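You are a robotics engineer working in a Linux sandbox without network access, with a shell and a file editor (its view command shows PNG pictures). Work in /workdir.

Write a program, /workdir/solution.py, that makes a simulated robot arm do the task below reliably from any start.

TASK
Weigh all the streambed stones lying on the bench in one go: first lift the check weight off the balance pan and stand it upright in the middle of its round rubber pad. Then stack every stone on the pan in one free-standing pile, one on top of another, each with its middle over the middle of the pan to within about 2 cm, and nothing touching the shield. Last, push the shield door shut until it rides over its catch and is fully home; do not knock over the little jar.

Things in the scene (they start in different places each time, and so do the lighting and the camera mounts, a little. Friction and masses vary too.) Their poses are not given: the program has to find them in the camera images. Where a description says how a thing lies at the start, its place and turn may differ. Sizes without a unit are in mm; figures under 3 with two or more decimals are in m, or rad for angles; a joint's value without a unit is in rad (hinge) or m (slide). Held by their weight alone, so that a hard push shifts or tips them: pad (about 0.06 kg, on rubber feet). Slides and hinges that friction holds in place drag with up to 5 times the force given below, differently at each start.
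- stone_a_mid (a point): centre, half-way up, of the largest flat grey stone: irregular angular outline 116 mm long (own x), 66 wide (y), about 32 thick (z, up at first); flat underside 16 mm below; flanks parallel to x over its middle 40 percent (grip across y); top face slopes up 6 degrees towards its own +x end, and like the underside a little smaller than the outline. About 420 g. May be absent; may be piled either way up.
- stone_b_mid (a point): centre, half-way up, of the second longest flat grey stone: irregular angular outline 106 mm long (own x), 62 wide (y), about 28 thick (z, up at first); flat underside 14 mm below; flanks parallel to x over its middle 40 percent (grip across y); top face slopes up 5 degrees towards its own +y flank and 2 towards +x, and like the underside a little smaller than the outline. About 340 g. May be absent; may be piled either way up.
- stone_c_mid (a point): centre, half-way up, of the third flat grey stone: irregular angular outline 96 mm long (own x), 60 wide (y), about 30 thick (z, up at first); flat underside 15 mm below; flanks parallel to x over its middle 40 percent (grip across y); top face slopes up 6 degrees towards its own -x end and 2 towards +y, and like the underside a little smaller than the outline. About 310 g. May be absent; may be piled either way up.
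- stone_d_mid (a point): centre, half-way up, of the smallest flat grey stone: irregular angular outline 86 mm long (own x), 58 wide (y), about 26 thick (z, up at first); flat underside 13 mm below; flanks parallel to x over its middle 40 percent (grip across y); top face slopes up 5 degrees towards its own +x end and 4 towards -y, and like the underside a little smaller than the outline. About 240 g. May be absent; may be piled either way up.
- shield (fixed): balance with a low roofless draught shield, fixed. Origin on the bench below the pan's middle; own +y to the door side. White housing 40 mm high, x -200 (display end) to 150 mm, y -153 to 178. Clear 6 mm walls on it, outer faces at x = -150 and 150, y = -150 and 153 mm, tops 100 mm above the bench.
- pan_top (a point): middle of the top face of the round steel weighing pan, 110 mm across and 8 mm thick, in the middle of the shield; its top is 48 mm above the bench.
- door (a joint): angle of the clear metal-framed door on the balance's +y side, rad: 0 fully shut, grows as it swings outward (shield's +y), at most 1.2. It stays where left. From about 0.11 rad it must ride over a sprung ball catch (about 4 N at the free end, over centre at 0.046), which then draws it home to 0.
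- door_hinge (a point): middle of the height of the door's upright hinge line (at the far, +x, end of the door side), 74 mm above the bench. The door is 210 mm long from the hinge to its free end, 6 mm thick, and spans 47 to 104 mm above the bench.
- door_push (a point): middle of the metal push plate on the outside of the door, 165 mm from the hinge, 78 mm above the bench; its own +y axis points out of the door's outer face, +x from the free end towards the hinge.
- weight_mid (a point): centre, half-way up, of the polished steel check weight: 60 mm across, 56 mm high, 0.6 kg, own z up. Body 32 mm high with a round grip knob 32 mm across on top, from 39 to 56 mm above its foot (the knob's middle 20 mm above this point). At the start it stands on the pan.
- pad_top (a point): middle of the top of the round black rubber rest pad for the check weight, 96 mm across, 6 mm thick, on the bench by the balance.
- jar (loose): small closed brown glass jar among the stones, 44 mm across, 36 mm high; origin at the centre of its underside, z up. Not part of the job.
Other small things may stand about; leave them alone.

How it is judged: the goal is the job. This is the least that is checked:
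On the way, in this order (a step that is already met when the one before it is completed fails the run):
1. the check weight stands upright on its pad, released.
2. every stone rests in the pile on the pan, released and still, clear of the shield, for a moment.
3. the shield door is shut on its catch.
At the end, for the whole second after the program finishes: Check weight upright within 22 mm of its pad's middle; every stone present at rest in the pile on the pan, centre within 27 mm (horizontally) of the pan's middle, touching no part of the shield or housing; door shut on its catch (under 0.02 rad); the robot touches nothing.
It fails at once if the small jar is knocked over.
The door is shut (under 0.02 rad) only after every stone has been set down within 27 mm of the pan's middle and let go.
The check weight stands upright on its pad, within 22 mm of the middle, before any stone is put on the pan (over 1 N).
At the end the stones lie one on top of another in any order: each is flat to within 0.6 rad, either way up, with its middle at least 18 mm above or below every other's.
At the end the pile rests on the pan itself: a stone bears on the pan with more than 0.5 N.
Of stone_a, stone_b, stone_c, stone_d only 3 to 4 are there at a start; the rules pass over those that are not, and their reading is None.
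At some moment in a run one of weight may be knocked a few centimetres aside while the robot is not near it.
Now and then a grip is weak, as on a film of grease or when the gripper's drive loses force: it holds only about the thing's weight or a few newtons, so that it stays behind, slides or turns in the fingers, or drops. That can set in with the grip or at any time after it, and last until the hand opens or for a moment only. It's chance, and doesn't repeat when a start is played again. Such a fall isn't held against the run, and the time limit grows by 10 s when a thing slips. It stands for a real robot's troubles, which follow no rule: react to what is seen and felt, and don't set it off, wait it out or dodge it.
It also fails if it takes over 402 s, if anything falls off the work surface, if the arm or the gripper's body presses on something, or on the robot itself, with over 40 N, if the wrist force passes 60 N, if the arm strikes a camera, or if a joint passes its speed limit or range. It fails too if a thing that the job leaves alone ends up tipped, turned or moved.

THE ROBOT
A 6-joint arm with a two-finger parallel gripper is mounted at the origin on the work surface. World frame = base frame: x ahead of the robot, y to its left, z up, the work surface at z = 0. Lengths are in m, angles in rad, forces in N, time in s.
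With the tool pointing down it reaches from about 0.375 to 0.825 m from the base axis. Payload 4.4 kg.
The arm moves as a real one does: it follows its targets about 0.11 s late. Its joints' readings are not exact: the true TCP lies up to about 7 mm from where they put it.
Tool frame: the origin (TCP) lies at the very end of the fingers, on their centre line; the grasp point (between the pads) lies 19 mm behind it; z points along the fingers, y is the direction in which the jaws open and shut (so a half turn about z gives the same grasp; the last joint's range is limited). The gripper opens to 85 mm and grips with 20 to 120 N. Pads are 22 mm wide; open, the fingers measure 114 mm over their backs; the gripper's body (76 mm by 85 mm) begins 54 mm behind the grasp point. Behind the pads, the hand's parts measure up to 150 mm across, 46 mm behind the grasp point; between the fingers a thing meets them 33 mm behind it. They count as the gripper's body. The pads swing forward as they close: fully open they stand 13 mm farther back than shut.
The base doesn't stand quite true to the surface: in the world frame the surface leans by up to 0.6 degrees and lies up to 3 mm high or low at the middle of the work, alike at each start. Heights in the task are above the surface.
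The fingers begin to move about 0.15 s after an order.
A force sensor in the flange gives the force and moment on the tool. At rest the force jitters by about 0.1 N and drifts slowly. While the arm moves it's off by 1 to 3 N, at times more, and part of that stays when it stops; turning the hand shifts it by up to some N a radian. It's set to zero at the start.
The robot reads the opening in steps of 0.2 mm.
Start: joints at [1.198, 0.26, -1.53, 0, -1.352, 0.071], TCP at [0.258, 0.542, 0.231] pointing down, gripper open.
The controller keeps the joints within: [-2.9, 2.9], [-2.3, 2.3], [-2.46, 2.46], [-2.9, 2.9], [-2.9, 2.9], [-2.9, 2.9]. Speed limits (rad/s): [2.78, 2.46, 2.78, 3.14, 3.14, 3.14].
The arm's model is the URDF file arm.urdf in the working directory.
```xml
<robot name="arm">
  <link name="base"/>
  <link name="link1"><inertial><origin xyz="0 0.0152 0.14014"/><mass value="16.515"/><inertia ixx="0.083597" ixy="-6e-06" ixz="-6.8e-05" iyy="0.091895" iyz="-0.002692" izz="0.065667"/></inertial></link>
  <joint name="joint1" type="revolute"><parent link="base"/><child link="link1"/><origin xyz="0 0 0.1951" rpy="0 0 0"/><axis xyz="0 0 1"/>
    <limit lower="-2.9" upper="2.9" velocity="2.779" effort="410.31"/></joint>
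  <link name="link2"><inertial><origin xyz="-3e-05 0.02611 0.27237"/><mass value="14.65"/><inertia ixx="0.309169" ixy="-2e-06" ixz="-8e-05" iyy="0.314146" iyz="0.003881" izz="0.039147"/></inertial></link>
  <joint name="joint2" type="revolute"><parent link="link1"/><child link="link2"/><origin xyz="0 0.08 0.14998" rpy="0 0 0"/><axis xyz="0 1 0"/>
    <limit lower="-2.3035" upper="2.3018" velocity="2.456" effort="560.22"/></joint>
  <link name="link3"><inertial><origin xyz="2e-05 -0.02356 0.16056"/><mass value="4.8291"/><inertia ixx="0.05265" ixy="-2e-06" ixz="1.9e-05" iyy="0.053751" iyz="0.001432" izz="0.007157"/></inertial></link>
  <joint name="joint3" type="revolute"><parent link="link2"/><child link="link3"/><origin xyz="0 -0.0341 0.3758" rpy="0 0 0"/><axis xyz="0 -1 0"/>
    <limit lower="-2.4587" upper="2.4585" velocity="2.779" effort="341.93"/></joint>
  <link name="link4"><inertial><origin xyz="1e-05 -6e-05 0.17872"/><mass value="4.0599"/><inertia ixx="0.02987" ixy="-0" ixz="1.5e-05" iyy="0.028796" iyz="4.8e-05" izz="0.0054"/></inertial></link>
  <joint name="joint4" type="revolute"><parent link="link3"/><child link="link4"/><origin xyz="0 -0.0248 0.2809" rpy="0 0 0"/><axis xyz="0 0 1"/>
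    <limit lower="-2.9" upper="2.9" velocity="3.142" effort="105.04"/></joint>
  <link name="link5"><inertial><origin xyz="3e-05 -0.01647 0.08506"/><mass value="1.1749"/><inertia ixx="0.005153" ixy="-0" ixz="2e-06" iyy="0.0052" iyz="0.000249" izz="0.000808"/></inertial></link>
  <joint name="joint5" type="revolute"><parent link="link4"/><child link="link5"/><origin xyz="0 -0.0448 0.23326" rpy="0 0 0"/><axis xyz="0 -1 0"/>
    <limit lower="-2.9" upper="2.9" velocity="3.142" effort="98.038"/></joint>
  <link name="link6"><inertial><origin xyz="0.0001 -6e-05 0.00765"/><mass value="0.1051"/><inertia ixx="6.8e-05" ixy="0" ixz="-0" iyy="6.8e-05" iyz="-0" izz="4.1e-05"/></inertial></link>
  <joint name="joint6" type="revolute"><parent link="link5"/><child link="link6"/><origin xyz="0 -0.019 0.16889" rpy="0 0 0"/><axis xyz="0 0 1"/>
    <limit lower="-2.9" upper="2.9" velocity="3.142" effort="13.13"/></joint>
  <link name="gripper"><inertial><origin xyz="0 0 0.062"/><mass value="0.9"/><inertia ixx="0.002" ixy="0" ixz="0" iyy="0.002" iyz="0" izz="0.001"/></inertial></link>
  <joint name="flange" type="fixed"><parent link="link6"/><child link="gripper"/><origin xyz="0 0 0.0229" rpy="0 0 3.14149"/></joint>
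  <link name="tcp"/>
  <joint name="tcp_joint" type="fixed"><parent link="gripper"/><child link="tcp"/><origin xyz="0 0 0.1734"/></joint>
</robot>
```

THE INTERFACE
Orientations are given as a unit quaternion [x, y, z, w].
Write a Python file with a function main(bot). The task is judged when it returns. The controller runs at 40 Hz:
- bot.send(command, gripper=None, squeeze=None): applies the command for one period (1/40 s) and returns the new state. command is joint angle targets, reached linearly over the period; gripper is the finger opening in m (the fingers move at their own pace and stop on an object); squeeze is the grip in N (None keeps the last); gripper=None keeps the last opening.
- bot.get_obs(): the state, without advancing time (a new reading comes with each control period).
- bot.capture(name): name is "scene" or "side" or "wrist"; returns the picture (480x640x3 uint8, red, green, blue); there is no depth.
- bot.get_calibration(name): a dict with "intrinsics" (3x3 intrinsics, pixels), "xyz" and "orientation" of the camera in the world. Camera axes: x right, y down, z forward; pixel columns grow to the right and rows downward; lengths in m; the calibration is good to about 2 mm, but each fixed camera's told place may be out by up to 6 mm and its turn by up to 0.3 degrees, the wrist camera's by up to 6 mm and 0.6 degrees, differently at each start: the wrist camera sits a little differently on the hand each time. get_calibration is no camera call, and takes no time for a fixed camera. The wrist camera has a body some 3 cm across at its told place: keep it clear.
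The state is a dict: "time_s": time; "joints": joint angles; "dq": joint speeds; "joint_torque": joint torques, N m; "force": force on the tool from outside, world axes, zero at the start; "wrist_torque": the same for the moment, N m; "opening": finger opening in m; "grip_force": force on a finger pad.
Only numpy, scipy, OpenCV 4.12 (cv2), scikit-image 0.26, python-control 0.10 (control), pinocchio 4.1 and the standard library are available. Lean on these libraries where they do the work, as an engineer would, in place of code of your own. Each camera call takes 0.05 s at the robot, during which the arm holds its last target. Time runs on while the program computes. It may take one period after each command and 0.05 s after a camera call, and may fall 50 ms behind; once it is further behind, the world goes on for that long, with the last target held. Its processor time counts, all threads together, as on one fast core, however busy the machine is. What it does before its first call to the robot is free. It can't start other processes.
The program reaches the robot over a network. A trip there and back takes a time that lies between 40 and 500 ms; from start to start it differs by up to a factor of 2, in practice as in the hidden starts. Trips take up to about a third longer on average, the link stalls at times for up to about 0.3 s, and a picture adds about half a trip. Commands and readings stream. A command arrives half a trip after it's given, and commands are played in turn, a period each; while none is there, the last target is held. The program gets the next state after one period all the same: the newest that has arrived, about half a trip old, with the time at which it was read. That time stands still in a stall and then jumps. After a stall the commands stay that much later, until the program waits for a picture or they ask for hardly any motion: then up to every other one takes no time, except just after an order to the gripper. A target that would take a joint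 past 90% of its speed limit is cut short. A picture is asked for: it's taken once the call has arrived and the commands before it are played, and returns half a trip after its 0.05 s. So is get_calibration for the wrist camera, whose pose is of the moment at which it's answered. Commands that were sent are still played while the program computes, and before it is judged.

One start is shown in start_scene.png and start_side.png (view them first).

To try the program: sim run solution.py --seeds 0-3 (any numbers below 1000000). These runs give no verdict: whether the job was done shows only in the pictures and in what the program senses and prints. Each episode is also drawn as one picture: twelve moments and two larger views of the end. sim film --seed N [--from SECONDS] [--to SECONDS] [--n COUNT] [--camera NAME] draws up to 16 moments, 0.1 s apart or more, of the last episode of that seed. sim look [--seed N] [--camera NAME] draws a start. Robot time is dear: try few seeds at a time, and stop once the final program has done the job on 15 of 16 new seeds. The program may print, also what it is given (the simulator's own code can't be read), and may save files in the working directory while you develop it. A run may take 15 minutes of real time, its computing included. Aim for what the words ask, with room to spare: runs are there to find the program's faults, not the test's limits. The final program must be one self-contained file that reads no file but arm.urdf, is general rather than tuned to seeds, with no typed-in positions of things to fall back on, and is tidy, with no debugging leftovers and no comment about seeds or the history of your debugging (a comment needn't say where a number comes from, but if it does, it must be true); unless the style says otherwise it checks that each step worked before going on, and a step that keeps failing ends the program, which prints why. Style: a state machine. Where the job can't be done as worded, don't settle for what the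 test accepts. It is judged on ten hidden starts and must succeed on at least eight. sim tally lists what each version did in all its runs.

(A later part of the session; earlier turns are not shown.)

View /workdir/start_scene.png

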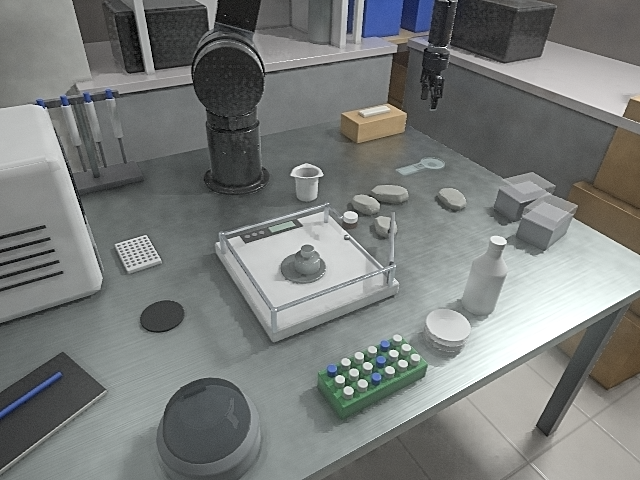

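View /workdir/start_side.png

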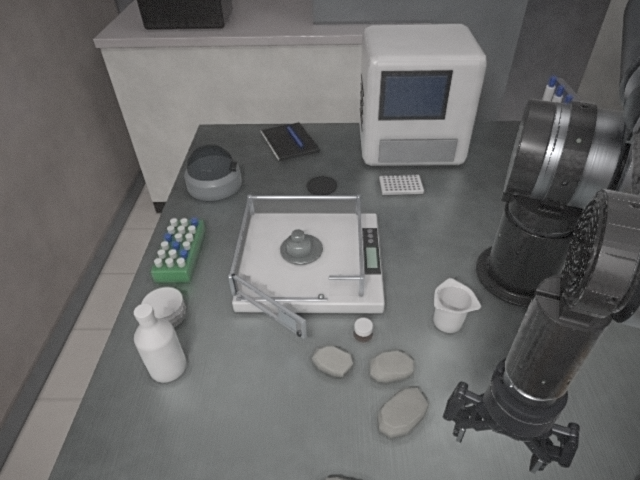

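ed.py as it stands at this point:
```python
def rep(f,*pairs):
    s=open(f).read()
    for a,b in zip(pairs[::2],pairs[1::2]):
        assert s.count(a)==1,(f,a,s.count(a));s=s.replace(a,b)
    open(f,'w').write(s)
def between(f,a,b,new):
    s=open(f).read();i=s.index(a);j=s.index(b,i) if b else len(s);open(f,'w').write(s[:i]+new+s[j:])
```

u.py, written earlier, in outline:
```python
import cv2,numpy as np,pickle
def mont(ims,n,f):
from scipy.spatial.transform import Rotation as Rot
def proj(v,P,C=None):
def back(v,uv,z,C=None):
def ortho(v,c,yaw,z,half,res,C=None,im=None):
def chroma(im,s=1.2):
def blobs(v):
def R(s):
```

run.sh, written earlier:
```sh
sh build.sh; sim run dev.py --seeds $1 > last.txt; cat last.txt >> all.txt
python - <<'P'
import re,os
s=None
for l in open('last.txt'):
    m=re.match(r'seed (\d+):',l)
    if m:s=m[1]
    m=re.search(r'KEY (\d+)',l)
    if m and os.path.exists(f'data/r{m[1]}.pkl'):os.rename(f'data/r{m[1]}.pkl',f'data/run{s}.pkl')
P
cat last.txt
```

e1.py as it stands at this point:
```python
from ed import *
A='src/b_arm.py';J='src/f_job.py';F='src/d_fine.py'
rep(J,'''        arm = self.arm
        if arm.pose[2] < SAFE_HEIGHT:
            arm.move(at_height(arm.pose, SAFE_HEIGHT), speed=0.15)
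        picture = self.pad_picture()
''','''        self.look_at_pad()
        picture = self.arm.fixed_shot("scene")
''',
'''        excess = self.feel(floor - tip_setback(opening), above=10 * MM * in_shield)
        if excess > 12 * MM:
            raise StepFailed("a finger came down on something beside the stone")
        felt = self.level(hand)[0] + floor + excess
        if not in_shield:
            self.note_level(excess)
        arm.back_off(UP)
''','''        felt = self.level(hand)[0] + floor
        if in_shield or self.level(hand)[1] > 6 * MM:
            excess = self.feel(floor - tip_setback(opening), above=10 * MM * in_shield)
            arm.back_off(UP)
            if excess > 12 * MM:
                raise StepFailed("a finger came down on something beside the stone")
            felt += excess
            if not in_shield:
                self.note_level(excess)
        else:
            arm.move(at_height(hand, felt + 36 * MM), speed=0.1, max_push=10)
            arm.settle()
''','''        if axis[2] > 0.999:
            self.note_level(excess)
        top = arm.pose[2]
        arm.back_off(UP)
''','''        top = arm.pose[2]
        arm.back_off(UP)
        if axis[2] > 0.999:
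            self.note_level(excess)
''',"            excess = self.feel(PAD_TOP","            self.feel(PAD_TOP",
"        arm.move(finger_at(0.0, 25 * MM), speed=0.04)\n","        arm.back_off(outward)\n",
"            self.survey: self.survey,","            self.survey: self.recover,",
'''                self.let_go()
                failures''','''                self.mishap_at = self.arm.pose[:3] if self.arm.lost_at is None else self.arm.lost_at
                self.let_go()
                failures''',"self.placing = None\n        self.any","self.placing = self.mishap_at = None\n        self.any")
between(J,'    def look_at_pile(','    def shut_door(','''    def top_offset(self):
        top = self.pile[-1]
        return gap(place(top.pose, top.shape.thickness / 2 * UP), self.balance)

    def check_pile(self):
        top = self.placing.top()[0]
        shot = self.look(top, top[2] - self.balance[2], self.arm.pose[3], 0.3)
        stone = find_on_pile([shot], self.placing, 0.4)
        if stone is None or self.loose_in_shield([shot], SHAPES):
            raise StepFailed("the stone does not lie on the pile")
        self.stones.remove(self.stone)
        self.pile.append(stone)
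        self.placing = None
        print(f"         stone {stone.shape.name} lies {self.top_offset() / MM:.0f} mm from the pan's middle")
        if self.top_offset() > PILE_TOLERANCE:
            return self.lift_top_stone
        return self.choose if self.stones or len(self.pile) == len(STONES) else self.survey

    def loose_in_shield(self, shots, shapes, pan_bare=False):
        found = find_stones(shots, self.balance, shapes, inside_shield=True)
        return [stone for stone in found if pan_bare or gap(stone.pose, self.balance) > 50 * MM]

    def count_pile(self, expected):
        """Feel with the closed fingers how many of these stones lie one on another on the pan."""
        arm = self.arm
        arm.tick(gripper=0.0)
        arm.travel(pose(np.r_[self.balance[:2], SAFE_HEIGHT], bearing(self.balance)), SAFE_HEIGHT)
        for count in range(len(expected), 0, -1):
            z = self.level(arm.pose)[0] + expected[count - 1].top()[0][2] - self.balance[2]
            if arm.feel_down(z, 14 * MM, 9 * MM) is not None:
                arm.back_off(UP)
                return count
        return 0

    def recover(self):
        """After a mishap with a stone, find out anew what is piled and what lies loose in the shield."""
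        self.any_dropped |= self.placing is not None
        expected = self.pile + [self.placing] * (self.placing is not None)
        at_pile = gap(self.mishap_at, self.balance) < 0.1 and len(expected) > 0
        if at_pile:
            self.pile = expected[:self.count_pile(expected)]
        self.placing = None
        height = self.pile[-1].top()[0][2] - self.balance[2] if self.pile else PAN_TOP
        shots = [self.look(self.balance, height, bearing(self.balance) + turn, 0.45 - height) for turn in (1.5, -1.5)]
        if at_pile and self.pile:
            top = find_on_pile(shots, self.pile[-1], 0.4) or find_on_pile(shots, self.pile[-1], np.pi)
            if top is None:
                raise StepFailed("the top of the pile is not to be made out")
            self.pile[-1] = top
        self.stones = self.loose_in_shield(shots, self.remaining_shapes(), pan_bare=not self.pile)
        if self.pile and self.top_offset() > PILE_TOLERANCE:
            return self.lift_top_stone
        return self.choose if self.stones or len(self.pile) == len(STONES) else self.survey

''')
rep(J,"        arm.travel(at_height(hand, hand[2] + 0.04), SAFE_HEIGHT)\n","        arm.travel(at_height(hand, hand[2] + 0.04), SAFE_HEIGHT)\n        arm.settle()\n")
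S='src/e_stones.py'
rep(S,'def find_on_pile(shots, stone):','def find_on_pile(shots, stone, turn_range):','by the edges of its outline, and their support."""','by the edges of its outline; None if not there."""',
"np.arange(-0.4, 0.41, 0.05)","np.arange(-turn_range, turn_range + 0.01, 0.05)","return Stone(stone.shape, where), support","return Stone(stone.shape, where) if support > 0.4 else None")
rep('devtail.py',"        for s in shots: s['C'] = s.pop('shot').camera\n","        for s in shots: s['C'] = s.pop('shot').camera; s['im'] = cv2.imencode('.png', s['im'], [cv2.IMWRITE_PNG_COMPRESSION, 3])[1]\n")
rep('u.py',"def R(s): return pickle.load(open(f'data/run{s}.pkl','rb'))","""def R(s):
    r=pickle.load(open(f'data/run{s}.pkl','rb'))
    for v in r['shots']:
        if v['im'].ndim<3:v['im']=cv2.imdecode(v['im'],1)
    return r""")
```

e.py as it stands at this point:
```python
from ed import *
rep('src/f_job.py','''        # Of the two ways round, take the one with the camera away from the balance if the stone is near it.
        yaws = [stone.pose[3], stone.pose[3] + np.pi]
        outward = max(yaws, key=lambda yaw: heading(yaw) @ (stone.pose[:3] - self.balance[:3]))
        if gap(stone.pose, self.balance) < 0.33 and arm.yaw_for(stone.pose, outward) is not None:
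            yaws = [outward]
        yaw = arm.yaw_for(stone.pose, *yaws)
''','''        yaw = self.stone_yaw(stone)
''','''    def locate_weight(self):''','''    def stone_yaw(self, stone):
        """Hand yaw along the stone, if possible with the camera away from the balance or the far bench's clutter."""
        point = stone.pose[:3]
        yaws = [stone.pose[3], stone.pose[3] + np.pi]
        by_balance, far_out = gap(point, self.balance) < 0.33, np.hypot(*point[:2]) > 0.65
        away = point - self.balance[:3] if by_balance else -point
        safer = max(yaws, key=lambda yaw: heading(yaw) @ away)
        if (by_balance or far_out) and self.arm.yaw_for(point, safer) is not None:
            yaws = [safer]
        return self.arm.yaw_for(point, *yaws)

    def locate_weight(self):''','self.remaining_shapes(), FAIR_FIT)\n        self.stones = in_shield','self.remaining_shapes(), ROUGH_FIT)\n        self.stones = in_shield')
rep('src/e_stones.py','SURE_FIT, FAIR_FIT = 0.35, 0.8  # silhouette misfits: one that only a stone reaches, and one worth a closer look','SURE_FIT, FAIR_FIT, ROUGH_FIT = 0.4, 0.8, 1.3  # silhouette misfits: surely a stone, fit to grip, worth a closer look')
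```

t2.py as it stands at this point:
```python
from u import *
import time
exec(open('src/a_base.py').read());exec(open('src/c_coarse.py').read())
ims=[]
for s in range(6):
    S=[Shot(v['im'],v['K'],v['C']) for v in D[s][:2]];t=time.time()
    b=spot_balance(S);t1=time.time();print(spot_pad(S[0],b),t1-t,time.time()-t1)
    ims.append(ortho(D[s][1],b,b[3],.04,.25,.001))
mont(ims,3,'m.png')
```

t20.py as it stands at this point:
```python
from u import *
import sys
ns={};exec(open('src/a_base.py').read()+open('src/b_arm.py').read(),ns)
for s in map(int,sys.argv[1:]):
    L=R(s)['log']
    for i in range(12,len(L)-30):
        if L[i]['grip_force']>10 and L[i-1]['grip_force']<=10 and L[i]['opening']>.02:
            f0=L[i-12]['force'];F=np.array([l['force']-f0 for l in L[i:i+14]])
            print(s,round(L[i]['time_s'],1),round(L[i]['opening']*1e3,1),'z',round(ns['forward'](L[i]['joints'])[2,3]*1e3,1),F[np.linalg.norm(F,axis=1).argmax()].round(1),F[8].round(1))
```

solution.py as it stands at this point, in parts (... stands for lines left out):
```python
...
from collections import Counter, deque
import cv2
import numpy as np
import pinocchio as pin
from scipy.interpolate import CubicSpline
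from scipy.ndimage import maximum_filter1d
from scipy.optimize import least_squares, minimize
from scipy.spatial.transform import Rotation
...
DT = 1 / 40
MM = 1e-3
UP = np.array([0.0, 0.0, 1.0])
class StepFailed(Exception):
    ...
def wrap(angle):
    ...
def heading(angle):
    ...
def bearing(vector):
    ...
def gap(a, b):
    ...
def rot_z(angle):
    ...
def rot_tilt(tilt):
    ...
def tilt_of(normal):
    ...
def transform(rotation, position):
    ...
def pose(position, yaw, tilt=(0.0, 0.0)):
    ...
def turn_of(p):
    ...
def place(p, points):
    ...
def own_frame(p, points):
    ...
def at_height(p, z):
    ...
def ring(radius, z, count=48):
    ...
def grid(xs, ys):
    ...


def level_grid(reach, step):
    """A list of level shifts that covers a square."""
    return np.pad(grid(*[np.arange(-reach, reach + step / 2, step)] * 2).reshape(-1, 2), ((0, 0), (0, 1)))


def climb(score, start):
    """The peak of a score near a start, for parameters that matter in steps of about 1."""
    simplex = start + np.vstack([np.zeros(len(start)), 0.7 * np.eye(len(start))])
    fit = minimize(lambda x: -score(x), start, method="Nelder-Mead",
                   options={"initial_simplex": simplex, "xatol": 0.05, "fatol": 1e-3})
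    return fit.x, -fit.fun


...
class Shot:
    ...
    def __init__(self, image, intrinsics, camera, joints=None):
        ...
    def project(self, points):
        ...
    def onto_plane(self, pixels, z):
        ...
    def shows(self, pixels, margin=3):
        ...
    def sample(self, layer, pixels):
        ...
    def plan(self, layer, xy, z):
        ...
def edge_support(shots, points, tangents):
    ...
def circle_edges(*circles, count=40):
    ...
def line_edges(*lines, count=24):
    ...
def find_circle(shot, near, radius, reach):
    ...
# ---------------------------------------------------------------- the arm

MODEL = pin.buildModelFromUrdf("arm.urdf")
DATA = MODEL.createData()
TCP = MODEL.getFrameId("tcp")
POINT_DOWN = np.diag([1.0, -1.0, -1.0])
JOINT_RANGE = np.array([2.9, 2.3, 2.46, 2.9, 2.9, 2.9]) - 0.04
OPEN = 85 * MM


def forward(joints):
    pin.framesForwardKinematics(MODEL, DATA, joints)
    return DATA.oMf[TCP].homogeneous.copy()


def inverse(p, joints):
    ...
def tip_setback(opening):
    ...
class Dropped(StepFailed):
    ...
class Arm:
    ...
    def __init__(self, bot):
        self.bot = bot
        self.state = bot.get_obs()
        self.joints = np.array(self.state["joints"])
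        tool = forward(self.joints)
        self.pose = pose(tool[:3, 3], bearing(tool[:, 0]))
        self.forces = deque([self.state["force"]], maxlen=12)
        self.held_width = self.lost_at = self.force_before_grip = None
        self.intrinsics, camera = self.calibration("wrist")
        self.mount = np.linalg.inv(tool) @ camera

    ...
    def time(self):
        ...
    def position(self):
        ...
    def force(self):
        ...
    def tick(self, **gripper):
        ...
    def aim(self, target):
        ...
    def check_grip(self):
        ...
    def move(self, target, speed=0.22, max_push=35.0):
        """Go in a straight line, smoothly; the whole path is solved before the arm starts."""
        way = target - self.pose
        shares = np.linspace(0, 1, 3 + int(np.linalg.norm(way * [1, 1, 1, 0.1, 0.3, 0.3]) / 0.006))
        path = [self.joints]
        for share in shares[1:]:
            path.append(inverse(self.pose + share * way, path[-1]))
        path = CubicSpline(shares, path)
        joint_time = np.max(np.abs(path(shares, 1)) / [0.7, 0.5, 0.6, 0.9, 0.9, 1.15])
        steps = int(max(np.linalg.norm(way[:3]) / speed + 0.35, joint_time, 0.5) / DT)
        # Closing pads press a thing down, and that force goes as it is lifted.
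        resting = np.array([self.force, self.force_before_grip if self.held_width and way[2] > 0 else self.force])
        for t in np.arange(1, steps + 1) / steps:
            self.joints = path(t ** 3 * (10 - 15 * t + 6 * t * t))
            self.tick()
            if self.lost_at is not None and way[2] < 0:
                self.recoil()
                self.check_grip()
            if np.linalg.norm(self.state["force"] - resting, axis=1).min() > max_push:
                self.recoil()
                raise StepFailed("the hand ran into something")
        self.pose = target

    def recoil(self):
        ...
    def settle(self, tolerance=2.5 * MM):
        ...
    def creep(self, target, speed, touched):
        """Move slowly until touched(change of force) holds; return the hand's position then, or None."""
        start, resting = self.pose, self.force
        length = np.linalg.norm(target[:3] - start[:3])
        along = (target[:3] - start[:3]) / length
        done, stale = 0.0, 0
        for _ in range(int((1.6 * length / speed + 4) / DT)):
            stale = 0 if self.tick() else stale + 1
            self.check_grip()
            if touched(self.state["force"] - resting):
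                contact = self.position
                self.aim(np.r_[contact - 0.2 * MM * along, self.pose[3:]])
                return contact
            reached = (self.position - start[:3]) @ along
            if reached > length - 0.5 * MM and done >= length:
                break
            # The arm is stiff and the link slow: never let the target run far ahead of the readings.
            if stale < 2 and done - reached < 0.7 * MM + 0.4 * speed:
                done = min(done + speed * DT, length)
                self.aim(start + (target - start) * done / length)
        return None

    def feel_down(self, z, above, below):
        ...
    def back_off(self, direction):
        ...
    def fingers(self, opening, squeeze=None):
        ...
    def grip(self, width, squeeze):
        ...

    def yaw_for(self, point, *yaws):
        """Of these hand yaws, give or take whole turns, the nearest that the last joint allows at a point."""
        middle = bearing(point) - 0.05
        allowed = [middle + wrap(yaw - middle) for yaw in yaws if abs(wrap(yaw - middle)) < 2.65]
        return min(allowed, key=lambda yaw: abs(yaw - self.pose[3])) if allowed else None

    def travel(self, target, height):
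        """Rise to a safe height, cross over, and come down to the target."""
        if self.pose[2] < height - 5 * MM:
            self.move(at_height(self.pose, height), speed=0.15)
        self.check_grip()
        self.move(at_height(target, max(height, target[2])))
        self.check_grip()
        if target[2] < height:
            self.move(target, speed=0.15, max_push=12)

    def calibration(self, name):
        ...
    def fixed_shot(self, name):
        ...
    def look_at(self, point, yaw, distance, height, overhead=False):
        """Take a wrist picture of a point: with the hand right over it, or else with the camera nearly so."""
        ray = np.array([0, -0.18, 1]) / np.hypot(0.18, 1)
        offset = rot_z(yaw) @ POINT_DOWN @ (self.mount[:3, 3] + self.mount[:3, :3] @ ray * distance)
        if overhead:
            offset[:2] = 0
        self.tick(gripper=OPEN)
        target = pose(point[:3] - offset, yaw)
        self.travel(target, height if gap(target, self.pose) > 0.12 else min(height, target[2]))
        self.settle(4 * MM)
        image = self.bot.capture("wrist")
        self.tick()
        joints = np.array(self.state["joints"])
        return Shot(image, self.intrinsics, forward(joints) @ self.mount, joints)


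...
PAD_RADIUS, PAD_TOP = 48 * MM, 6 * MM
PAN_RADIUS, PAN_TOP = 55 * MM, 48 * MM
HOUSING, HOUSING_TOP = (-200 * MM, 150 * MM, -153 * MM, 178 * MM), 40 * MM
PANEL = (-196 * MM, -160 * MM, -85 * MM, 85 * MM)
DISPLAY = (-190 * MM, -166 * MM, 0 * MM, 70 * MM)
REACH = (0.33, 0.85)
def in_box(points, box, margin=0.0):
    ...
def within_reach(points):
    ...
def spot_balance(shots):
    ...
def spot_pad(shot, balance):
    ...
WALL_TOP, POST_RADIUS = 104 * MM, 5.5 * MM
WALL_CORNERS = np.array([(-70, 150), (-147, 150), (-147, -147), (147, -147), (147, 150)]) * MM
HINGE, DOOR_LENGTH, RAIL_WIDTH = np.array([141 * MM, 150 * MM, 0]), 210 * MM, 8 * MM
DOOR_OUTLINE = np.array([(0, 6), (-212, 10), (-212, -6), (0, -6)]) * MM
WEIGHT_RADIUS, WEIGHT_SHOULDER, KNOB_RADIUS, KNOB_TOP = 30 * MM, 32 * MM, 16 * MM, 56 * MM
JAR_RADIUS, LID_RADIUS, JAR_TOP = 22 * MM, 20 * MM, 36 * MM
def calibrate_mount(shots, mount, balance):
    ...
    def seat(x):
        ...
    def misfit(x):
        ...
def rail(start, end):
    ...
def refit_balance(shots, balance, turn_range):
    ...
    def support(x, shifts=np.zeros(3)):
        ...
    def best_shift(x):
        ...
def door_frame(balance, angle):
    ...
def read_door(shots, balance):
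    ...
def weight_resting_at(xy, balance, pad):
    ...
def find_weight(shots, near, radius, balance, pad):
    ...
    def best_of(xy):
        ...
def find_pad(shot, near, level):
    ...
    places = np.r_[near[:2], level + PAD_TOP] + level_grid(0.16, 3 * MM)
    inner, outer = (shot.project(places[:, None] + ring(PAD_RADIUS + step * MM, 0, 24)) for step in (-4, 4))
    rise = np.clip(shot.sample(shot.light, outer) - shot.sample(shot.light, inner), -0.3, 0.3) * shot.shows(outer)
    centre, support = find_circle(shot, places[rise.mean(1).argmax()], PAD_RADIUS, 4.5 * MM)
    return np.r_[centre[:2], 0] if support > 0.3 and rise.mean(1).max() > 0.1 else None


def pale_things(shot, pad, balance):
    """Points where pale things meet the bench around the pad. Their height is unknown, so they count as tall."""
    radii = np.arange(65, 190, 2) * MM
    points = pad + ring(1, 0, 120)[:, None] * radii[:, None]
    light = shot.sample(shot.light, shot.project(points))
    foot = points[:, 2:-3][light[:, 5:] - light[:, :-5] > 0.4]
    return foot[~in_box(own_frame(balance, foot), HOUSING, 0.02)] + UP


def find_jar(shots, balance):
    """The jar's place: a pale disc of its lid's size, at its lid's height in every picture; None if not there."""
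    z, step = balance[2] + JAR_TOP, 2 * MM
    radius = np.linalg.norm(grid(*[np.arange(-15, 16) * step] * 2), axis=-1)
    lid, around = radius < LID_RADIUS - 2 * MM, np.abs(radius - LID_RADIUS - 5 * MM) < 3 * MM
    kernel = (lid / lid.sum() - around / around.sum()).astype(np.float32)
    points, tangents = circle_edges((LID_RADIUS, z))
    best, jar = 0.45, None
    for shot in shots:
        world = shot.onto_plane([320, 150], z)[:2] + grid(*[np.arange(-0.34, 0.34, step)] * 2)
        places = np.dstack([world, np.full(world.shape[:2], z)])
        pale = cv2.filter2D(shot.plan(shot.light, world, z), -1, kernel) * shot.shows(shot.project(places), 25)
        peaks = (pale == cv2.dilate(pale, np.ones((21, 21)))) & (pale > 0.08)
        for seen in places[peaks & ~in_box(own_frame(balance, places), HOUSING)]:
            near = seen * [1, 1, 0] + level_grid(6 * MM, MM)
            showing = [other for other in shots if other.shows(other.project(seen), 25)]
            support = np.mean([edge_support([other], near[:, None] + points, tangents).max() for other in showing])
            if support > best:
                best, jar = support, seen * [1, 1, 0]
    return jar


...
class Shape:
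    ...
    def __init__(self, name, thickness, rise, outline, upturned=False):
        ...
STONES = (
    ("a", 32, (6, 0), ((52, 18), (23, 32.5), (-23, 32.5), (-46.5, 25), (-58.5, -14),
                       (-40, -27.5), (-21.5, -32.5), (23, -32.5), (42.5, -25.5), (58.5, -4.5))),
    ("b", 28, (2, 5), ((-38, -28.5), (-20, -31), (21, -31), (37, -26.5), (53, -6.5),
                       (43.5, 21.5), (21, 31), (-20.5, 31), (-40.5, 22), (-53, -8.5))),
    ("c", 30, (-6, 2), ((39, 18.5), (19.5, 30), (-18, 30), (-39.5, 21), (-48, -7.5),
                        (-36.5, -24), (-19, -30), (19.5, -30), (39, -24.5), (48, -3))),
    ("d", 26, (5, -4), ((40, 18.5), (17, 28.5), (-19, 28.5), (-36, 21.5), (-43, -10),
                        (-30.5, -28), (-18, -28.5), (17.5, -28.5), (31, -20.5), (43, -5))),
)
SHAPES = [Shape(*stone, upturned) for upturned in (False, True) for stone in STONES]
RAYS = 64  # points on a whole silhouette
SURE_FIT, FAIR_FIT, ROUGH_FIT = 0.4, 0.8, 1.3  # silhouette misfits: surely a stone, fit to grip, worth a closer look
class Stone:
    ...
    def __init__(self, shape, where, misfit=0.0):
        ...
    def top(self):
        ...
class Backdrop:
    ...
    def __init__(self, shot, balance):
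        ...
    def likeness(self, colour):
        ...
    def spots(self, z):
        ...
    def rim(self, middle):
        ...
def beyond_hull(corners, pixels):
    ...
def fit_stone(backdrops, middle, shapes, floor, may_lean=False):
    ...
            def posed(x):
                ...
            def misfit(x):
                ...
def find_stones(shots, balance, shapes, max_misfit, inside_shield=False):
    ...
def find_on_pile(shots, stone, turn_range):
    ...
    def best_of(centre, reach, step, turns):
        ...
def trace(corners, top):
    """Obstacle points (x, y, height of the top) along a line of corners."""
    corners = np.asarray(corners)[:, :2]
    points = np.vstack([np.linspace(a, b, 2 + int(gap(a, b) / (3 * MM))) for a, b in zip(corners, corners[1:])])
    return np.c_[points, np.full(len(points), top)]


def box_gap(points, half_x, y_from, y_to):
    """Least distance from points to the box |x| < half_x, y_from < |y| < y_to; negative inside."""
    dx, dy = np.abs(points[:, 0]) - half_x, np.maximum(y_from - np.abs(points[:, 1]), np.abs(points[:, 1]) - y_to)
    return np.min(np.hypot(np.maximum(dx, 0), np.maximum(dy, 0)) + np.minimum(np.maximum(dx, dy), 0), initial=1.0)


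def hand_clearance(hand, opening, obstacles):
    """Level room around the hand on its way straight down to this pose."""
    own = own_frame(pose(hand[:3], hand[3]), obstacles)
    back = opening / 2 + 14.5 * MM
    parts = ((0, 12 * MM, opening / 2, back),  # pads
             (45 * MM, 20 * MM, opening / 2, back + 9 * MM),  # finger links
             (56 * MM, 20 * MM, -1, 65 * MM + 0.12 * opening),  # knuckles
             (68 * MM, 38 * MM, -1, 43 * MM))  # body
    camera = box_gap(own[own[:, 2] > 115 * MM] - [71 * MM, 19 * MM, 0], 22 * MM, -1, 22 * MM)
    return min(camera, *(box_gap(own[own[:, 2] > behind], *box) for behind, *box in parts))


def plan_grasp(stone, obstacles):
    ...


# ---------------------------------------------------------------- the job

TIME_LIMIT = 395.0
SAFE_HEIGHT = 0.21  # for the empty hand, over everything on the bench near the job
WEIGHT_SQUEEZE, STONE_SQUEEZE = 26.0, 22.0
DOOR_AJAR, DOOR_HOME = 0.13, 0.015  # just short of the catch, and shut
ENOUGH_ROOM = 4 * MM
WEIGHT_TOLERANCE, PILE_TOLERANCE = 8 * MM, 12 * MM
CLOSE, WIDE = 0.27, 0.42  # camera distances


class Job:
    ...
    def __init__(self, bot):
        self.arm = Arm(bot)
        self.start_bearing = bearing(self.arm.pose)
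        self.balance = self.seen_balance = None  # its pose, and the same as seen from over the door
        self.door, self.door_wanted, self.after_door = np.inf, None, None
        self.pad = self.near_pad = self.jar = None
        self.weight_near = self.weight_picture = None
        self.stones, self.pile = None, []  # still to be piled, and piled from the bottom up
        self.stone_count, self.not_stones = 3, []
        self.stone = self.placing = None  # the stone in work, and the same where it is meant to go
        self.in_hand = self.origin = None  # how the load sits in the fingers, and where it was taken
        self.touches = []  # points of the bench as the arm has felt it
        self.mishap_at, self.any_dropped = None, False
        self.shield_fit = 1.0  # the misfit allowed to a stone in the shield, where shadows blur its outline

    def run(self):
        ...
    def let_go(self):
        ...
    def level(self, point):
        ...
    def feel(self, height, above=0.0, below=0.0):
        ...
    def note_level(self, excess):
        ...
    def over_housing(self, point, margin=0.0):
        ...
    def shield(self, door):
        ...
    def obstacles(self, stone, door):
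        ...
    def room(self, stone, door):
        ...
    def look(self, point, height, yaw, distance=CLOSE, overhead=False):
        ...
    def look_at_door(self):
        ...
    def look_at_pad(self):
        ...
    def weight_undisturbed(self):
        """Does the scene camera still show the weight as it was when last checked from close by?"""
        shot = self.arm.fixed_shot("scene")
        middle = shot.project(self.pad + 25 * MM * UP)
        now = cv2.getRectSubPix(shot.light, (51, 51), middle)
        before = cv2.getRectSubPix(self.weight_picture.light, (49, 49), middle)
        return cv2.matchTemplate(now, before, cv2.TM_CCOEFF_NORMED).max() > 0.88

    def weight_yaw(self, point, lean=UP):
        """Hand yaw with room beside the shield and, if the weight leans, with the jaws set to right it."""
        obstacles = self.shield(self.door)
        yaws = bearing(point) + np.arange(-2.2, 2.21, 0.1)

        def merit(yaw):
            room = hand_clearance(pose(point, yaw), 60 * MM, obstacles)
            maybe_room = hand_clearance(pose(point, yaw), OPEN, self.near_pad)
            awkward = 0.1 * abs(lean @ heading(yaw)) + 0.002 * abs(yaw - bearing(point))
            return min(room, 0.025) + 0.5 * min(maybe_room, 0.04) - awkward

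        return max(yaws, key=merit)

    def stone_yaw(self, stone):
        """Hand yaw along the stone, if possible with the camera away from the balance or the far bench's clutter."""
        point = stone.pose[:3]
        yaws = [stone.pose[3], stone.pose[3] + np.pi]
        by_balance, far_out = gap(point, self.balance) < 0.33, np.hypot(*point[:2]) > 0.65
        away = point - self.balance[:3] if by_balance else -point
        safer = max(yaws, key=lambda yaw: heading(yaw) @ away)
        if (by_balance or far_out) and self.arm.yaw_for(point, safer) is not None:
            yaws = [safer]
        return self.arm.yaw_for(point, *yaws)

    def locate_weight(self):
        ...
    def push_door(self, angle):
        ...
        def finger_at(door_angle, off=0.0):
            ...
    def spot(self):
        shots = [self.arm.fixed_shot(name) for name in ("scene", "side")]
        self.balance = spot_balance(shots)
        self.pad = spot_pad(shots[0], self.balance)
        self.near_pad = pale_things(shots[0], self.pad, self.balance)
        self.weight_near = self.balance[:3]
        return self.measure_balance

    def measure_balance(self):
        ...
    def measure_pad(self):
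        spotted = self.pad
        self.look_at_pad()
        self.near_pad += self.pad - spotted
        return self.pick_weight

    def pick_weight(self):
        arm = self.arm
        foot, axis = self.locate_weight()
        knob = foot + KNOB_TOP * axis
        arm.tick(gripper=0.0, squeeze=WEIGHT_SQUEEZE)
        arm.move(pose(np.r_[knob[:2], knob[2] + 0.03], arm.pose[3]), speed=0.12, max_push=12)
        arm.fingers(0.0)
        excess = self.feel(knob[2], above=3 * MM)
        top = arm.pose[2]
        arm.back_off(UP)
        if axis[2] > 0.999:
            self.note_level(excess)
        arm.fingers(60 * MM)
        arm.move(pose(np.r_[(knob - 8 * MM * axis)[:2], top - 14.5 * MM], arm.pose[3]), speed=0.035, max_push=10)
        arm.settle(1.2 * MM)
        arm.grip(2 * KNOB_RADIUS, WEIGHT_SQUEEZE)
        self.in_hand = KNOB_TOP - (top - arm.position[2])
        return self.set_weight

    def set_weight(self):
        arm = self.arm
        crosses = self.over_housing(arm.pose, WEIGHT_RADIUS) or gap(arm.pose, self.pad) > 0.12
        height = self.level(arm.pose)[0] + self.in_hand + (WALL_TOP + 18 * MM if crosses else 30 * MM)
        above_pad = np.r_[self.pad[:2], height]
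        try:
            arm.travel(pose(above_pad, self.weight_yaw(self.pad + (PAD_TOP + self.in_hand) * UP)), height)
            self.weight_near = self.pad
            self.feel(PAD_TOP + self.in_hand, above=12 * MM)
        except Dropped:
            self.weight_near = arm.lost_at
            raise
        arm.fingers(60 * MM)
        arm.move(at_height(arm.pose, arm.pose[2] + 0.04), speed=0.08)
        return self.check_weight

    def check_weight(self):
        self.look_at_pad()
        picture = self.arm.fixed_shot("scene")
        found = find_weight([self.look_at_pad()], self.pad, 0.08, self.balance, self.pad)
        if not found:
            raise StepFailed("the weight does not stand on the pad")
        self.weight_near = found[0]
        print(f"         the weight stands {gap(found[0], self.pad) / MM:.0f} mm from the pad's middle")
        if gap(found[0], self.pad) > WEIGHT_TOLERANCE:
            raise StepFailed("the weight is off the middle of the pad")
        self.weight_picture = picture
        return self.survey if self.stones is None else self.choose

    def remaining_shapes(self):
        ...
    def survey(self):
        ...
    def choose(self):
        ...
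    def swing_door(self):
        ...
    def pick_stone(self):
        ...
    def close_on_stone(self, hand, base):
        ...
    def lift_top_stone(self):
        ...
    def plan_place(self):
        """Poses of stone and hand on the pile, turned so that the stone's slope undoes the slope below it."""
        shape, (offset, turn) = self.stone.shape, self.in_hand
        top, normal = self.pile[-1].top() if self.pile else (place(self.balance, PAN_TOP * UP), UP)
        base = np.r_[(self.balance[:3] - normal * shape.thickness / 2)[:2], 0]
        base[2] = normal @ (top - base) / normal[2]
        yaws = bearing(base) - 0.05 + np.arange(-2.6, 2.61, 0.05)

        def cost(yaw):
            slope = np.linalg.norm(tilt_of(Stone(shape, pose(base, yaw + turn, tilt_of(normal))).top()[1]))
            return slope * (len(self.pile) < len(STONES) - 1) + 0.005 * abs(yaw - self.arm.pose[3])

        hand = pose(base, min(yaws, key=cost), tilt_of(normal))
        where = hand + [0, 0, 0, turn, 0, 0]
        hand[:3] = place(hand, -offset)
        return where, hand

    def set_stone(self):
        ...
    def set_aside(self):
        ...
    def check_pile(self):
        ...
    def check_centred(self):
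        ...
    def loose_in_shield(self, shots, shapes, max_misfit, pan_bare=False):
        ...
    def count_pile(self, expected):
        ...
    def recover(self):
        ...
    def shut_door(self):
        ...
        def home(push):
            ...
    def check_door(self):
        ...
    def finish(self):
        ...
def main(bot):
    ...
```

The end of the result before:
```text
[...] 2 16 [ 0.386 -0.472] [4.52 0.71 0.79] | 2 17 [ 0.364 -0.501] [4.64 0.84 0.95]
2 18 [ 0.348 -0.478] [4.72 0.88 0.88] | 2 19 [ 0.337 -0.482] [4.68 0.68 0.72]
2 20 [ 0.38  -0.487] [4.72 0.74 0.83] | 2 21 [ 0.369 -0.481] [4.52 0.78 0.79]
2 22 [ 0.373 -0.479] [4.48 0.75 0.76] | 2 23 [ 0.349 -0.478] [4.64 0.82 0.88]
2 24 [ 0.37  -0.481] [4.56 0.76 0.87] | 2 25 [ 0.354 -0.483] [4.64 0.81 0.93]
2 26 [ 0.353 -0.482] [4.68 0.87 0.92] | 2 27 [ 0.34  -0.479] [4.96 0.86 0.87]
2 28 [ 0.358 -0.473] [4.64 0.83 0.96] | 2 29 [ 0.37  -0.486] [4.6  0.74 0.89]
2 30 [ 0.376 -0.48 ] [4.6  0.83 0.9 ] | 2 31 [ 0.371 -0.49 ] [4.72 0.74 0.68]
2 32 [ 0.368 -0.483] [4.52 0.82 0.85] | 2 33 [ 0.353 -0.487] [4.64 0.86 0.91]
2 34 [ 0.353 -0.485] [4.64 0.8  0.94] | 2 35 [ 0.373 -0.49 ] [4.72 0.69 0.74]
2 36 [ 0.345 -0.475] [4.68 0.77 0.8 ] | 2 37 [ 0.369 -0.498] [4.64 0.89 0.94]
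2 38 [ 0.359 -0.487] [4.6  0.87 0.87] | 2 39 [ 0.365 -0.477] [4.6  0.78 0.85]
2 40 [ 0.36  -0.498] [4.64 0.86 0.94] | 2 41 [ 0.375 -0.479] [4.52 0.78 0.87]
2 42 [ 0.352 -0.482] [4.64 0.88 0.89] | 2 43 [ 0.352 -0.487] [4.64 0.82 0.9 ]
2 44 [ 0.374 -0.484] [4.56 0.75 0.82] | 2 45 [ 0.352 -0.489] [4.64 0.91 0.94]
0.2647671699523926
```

```bash
cd /workdir && cat > e.py <<'E'
from ed import *
between('src/d_fine.py','def pale_things','def find_jar','')
s=open('src/f_job.py').read();i=s.index('def trace');j=s.index('def box_gap');tr=s[i:j];open('src/f_job.py','w').write(s[:i]+s[j:])
rep('src/a_base.py','def climb(',tr+'def climb(')
open('src/c_coarse.py','a').write('''

def spot_tall_box(shot, pad, balance):
    """Obstacle points of a tall box near the pad, if there is one: an upright edge with a base line from its foot."""
    feet = pad + level_grid(0.3, 4 * MM)
    feet = feet[~in_box(own_frame(balance, feet), HOUSING, 0.03) & (np.linalg.norm(feet - pad, axis=1) > 0.07)]
    upright, tangents = line_edges((0.03 * UP, 0.3 * UP), count=30)
    rising = edge_support([shot], feet[:, None] + upright, tangents)
    likely = np.argsort(-rising)[:400]
    feet, rising = feet[likely], rising[likely]
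    sight = (feet - shot.camera[:3, 3]) * [1, 1, 0]
    sight /= np.linalg.norm(sight, axis=1, keepdims=True)
    best, outline = 0.6, np.empty((0, 3))
    for along in map(heading, np.arange(0, 2 * np.pi, 0.04)):
        base, tangents = line_edges((0.03 * along, 0.2 * along), count=30)
        across_view = np.abs(sight @ along) < 0.7
        support = np.minimum(rising, edge_support([shot], feet[:, None] + base, tangents)) * across_view
        if support.max() > best:
            best, back = support.max(), np.cross(UP, along)
            back *= np.sign(back @ sight[support.argmax()])
            corner = feet[support.argmax()] - 12 * MM * back - 5 * MM * along  # its edges are rounded
            outline = trace([corner + 0.3 * along, corner, corner + 0.3 * back], 1.0)
    return outline
''')
rep('src/b_arm.py','OPEN = 85 * MM\n','OPEN = 85 * MM\nTURNING_RADIUS = 110 * MM  # of the hand with its camera, and a little more\n',
'        self.forces = deque','        self.tall = np.empty((0, 3))  # obstacle points that the hand cannot pass over\n        self.forces = deque',
'''    def travel(self''','''    def turning_place(self, p):
        """The pose nearest to p at which the hand can turn without touching anything tall."""
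        away = p[:2] - self.tall[:, :2]
        distance = np.linalg.norm(away, axis=1)
        if distance.min(initial=np.inf) >= TURNING_RADIUS:
            return p
        return p + np.r_[away[distance.argmin()] * (TURNING_RADIUS / distance.min() - 1), 0, 0, 0, 0]

    def travel(self''',
'''        self.check_grip()
        self.move(at_height(target, max(height, target[2])))
        self.check_grip()
''','''        over = at_height(target, max(height, target[2]))
        for stop in (self.turning_place(self.pose), self.turning_place(over), over):
            self.check_grip()
            if np.abs(stop - self.pose).max() > 0.1 * MM:
                self.move(stop)
        self.check_grip()
''','target = pose(point[:3] - offset, yaw)','target = self.turning_place(pose(point[:3] - offset, yaw))')
between('src/f_job.py','    def weight_yaw','    def stone_yaw','''    def weight_yaw(self, point, lean=UP):
        """Hand yaw with room beside the shield and anything tall and, if the weight leans, with jaws set to right it."""
        obstacles = np.vstack([self.shield(self.door), self.arm.tall])
        yaws = bearing(point) + np.arange(-2.2, 2.21, 0.1)

        def merit(yaw):
            room = hand_clearance(pose(point, yaw), WEIGHT_OPENING, obstacles)
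            return min(room, 0.03) - 0.1 * abs(lean @ heading(yaw)) - 0.002 * abs(yaw - bearing(point))

        return max(yaws, key=merit)

    def weight_hemmed_in(self, foot, yaw):
        return hand_clearance(pose(foot + 40 * MM * UP, yaw), WEIGHT_OPENING, self.arm.tall) < 8 * MM

''')
s=open('src/f_job.py').read().replace('arm.fingers(60 * MM)','arm.fingers(WEIGHT_OPENING)');open('src/f_job.py','w').write(s)
rep('src/f_job.py','"""Hand yaw with room beside the shield and anything tall and, if the weight leans, with jaws set to right it."""','"""Hand yaw with room all round and, if the weight leans, with the jaws set to right it."""',
'self.pad = self.near_pad = self.jar','self.pad = self.jar','self.near_pad = pale_things(shots[0]','self.arm.tall = spot_tall_box(shots[0]',
'self.near_pad += self.pad - spotted','self.arm.tall += self.pad - spotted  # the scene camera misplaces both alike',
'DOOR_AJAR, DOOR_HOME =','WEIGHT_OPENING = 60 * MM\nDOOR_AJAR, DOOR_HOME =',
'''        knob = foot + KNOB_TOP * axis
''','''        if self.weight_hemmed_in(foot, arm.pose[3]):
            raise StepFailed("the weight stands too close to something tall for the hand to reach it")
        knob = foot + KNOB_TOP * axis
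''','''        self.weight_near = found[0]
        print(f"         the weight stands {gap(found[0], self.pad) / MM:.0f} mm from the pad's middle")
        if gap(found[0], self.pad) > WEIGHT_TOLERANCE:
            raise StepFailed("the weight is off the middle of the pad")
''','''        self.weight_near = foot = found[0]
        offset = gap(foot, self.pad)
        print(f"         the weight stands {offset / MM:.0f} mm from the pad's middle")
        if offset > WEIGHT_TOLERANCE:
            if offset > PAD_RADIUS / 2 or not self.weight_hemmed_in(foot, self.weight_yaw(foot + 40 * MM * UP)):
                raise StepFailed("the weight is off the middle of the pad")
            print("         it cannot be centred: something tall leaves no room for the hand")
''')
E
python e.py && sh run.sh 208,38,28 | grep -v -E "s  (choose|check_|set_|spot|measure|finish|pick_s)[a-z_]*$"; awk 'length>120' solution.py; python - <<'E'
exec(open('/workdir/solution.py').read())
import pickle
from u import R
for s in (208,38,28):
    r=R(s);v=r['shots'][0];sh=Shot(v['im'],v['K'],v['C']);b=r['b'];p=spot_pad(sh,b);T=spot_tall_box(sh,p,b)
    print(s,p,r['pad'],T[len(T)//2],np.linalg.norm(T[:,:2]-p[:2],axis=1).min())
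E
```

```text
undefined set() unused {None}
seed 208: ran (243.83 s, 6.38 s of it while the program computed)
  peaks (forces smoothed over 0.04 s; joint_speed as a share of its limit): {'wrist_N': 29.23, 'joint_speed': 0.68}
  printed:
     27.3 s  pick_weight
             the weight stands 1 mm from the pad's middle
     63.0 s  survey
     63.0 s  swing_door
     77.3 s  survey
             stones still to pile: d, a, b, c
             stone a lies 2 mm from the pan's middle
    139.7 s  set_stone failed: the hand cannot reach [ 0.466 -0.191  0.093 -3.038 -0.086  0.06 ]
    141.6 s  recover
             stone b lies 7 mm from the pan's middle
    162.6 s  survey
             stones still to pile: d, c
             stone c lies 0 mm from the pan's middle
             stone d lies 3 mm from the pan's middle
    223.0 s  shut_door
             the door stands at -0.012 rad
    240.8 s  done: 4 stones piled, weight on its pad, door shut
seed 38: ran (231.52 s, 5.81 s of it while the program computed)
  peaks (forces smoothed over 0.04 s; joint_speed as a share of its limit): {'wrist_N': 30.81, 'joint_speed': 0.68}
  printed:
     30.6 s  pick_weight
             the weight stands 2 mm from the pad's middle
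     69.8 s  survey
     69.8 s  swing_door
     84.7 s  survey
             stones still to pile: d, c, b
             stone b lies 1 mm from the pan's middle
             stone c lies 0 mm from the pan's middle
             stone d lies 2 mm from the pan's middle
    193.3 s  survey
             stones still to pile: none
    206.2 s  shut_door
             the door stands at -0.008 rad
    228.5 s  done: 3 stones piled, weight on its pad, door shut
seed 28: stopped at 71.94 s: the arm or the gripper's body pressed on something with over 40 N (gripper body/arm wrist3 on analyser_c0) (71.94 s, 2.52 s of it while the p
  peaks (forces smoothed over 0.04 s; joint_speed as a share of its limit): {'wrist_N': 44.84, 'joint_speed': 0.68}
  printed:
     27.4 s  pick_weight
             the weight stands 19 mm from the pad's middle
     66.8 s  check_weight failed: the weight is off the middle of the pad
     67.6 s  pick_weight
3 run
208 [ 0.52  -0.469  0.   ] [ 0.4033 -0.442   0.    ] [ 0.352  -0.4719  1.    ] 0.1680635767842978
38 [ 0.451 -0.511  0.   ] [ 0.4426 -0.5049  0.    ] [ 0.3675 -0.4834  1.    ] 0.08608603599351344
28 [ 0.454 -0.493  0.   ] [ 0.4131 -0.4869  0.    ] [ 0.3453 -0.4665  1.    ] 0.10448483923377509
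```

```bash
cd /workdir && cat > t26.py <<'E'
exec(open('/workdir/solution.py').read())
from u import R,mont
o=[]
for s in (28,38,208):
    r=R(s);v=r['shots'][0];sh=Shot(v['im'],v['K'],v['C']);b=r['b'];p=spot_pad(sh,b);T=spot_tall_box(sh,p,b);T[:,2]=0
    W=[v for v in r['shots'] if v['q'] is not None and v['C'][1,3]<-.35]
    for v in (W[0],W[-1]):
        w=Shot(v['im'],v['K'],v['C'],v['q']);im=v['im'].copy()
        for q in w.project(T[::3]):cv2.circle(im,tuple(q.astype(int)),1,(255,0,0),-1)
        for q in w.project(p+ring(.048,.006)):cv2.circle(im,tuple(q.astype(int)),1,(0,255,0),-1)
        o.append(im)
    print(s,b,p,find_pad(Shot(W[0]['im'],W[0]['K'],W[0]['C'],W[0]['q']),p,b[2]),r['log'][-1]['joints'],forward(r['log'][-1]['joints'])[:3].round(3))
mont([o[i] for i in (0,2,4,1,3,5)],3,'m.png')
E
python t26.py
```

View /workdir/m.png

```text
28 [ 0.5371 -0.1785 -0.0087 -0.3184  0.      0.    ] [ 0.454 -0.493  0.   ] [ 0.4408 -0.501   0.    ] [-0.7963  0.4326 -1.5763 -0.0007 -1.1346 -0.9186] [[ 0.992  0.122 -0.002  0.405]
 [ 0.122 -0.992  0.001 -0.475]
 [-0.002 -0.001 -1.     0.103]]
38 [ 0.5337 -0.2701 -0.0054 -0.0871  0.      0.    ] [ 0.451 -0.511  0.   ] [ 0.4423 -0.5044  0.    ] [-0.1942  0.2436 -1.3653  0.0001 -1.532  -1.6775] [[ 0.087  0.996  0.001  0.585]
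 [ 0.996 -0.087 -0.    -0.159]
 [ 0.     0.001 -1.     0.325]]
208 [ 0.4669 -0.1892 -0.0038 -0.0142  0.      0.    ] [ 0.52  -0.469  0.   ] [ 0.5074 -0.4732  0.    ] [-0.0513  0.0045 -1.6238 -0.     -1.5128 -1.6066] [[ 0.015  1.     0.001  0.512]
 [ 1.    -0.015 -0.    -0.069]
 [-0.     0.001 -1.     0.326]]
```

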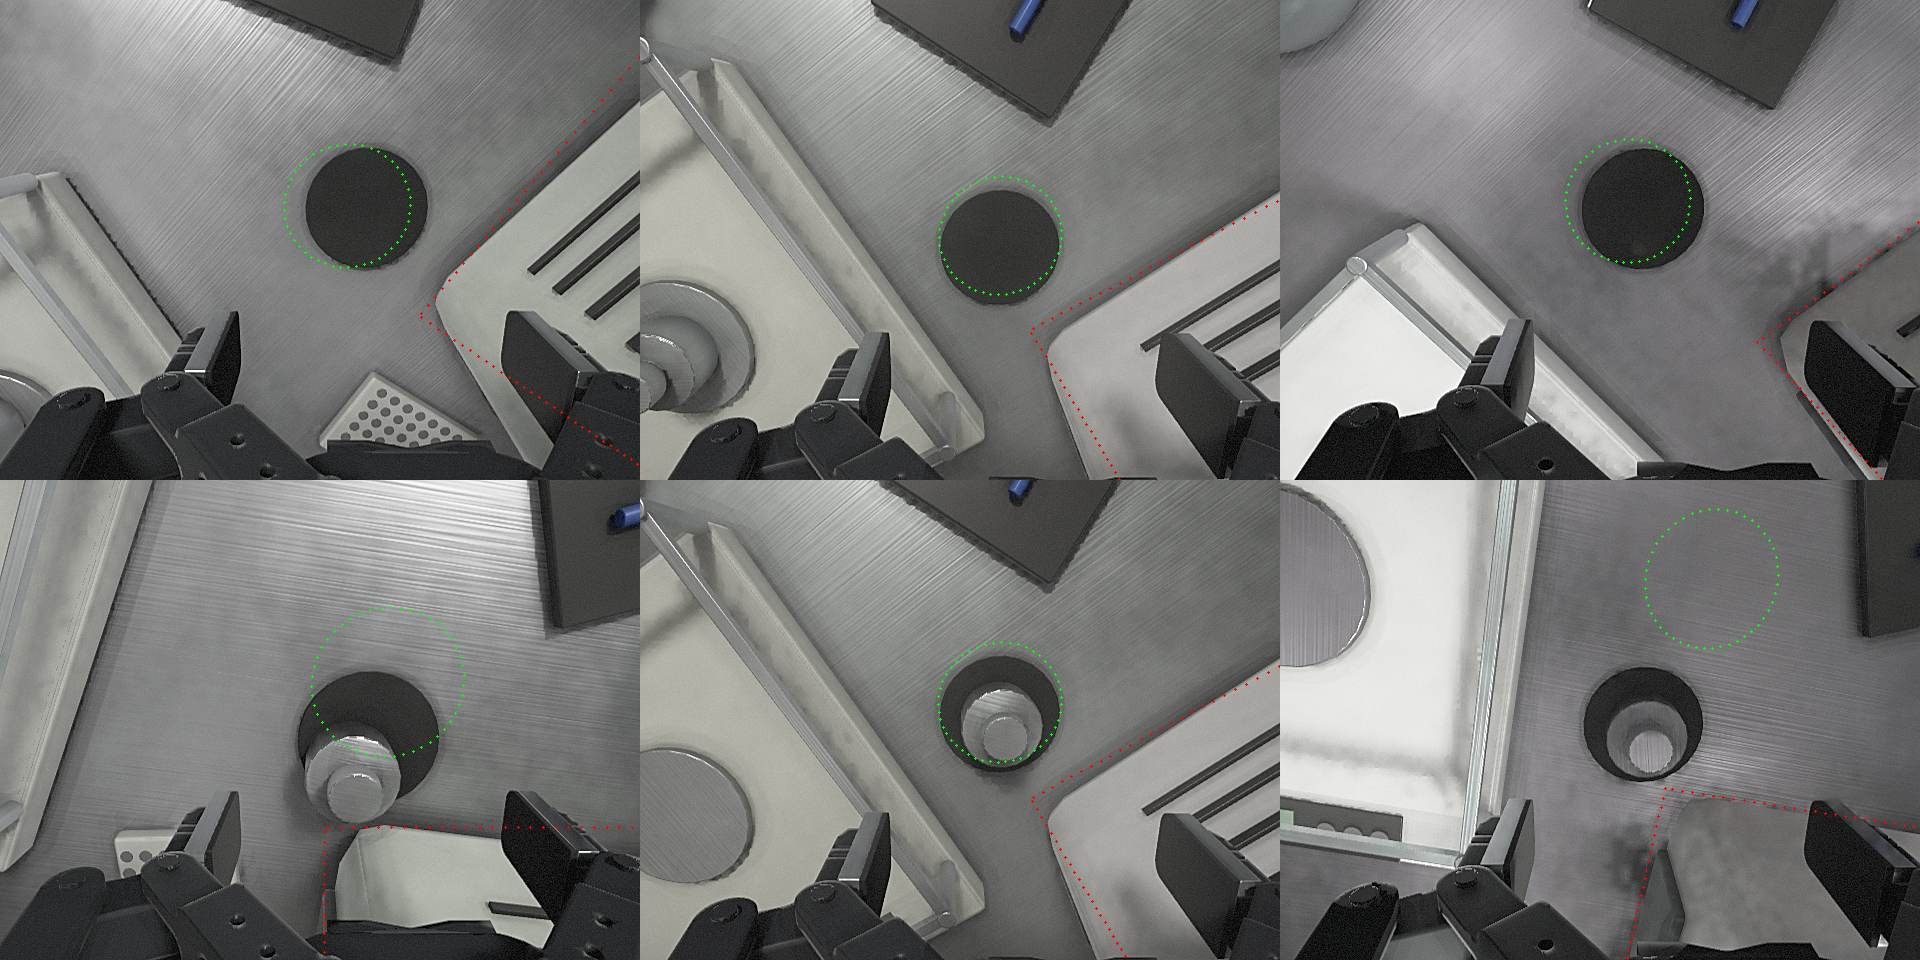

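```bash
cd /workdir && cat > e.py <<'E'
from ed import *
rep('src/f_job.py','''        spotted = self.pad
        self.look_at_pad()
        self.arm.tall += self.pad - spotted  # the scene camera misplaces both alike
''','''        self.look_at_pad()
''','''             (68 * MM, 38 * MM, -1, 43 * MM))  # body''','''             (68 * MM, 38 * MM, -1, 43 * MM),  # body
             (170 * MM, 60 * MM, -1, 60 * MM))  # wrist''','np.arange(-2.6, 2.61, 0.05)','np.arange(-2.4, 2.41, 0.05)',
'offset > PAD_RADIUS / 2 or','offset > 22 * MM or')
E
python e.py && sh run.sh 28,208 | grep -v -E "s  (choose|check_|set_|spot|measure|finish|pick_s)[a-z_]*$"; python - <<'E'
exec(open('/workdir/solution.py').read())
# last-joint margin over the placing range, with the hand tilted
worst=0
for b in ((.43,-.2),(.58,0),(.55,-.28),(.42,-.03)):
    for z in (.05,.2):
        for d in (-2.4,2.4):
            for t in np.arange(0,6.3,.5):
                q=np.array([bearing(b),.26,-1.53,0,-1.35,0.]);y0=bearing(b)-.05
                for k in np.linspace(0,1,12):q=inverse(pose([*b,z],y0+d*k,.17*k*heading(t)[:2]),q)
                worst=max(worst,abs(q[5]))
print(worst)
E
```

```text
undefined set() unused {None}
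seed 28: ran (213.83 s, 6.25 s of it while the program computed)
  peaks (forces smoothed over 0.04 s; joint_speed as a share of its limit): {'wrist_N': 23.53, 'joint_speed': 0.68}
  printed:
     27.4 s  pick_weight
             the weight stands 18 mm from the pad's middle
             it cannot be centred: something tall leaves no room for the hand
     66.5 s  survey
     66.5 s  swing_door
     81.0 s  survey
             stones still to pile: c, b, d
             stone b lies 0 mm from the pan's middle
             stone c lies 0 mm from the pan's middle
             stone d lies 3 mm from the pan's middle
    179.7 s  survey
             stones still to pile: none
    190.4 s  shut_door
             the door stands at -0.010 rad
    210.9 s  done: 3 stones piled, weight on its pad, door shut
seed 208: ran (234.84 s, 5.79 s of it while the program computed)
  peaks (forces smoothed over 0.04 s; joint_speed as a share of its limit): {'wrist_N': 29.47, 'joint_speed': 0.68}
  printed:
     27.4 s  pick_weight
     45.6 s  set_weight failed: the load left the fingers
     46.5 s  pick_weight
             the weight stands 1 mm from the pad's middle
     78.9 s  survey
     78.9 s  swing_door
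     93.1 s  survey
             stones still to pile: d, a, b, c
             stone a lies 2 mm from the pan's middle
             stone b lies 2 mm from the pan's middle
             stone c lies 0 mm from the pan's middle
             stone d lies 2 mm from the pan's middle
    214.1 s  shut_door
             the door stands at -0.008 rad
    231.9 s  done: 4 stones piled, weight on its pad, door shut
2 run
2.8330823224573543
```

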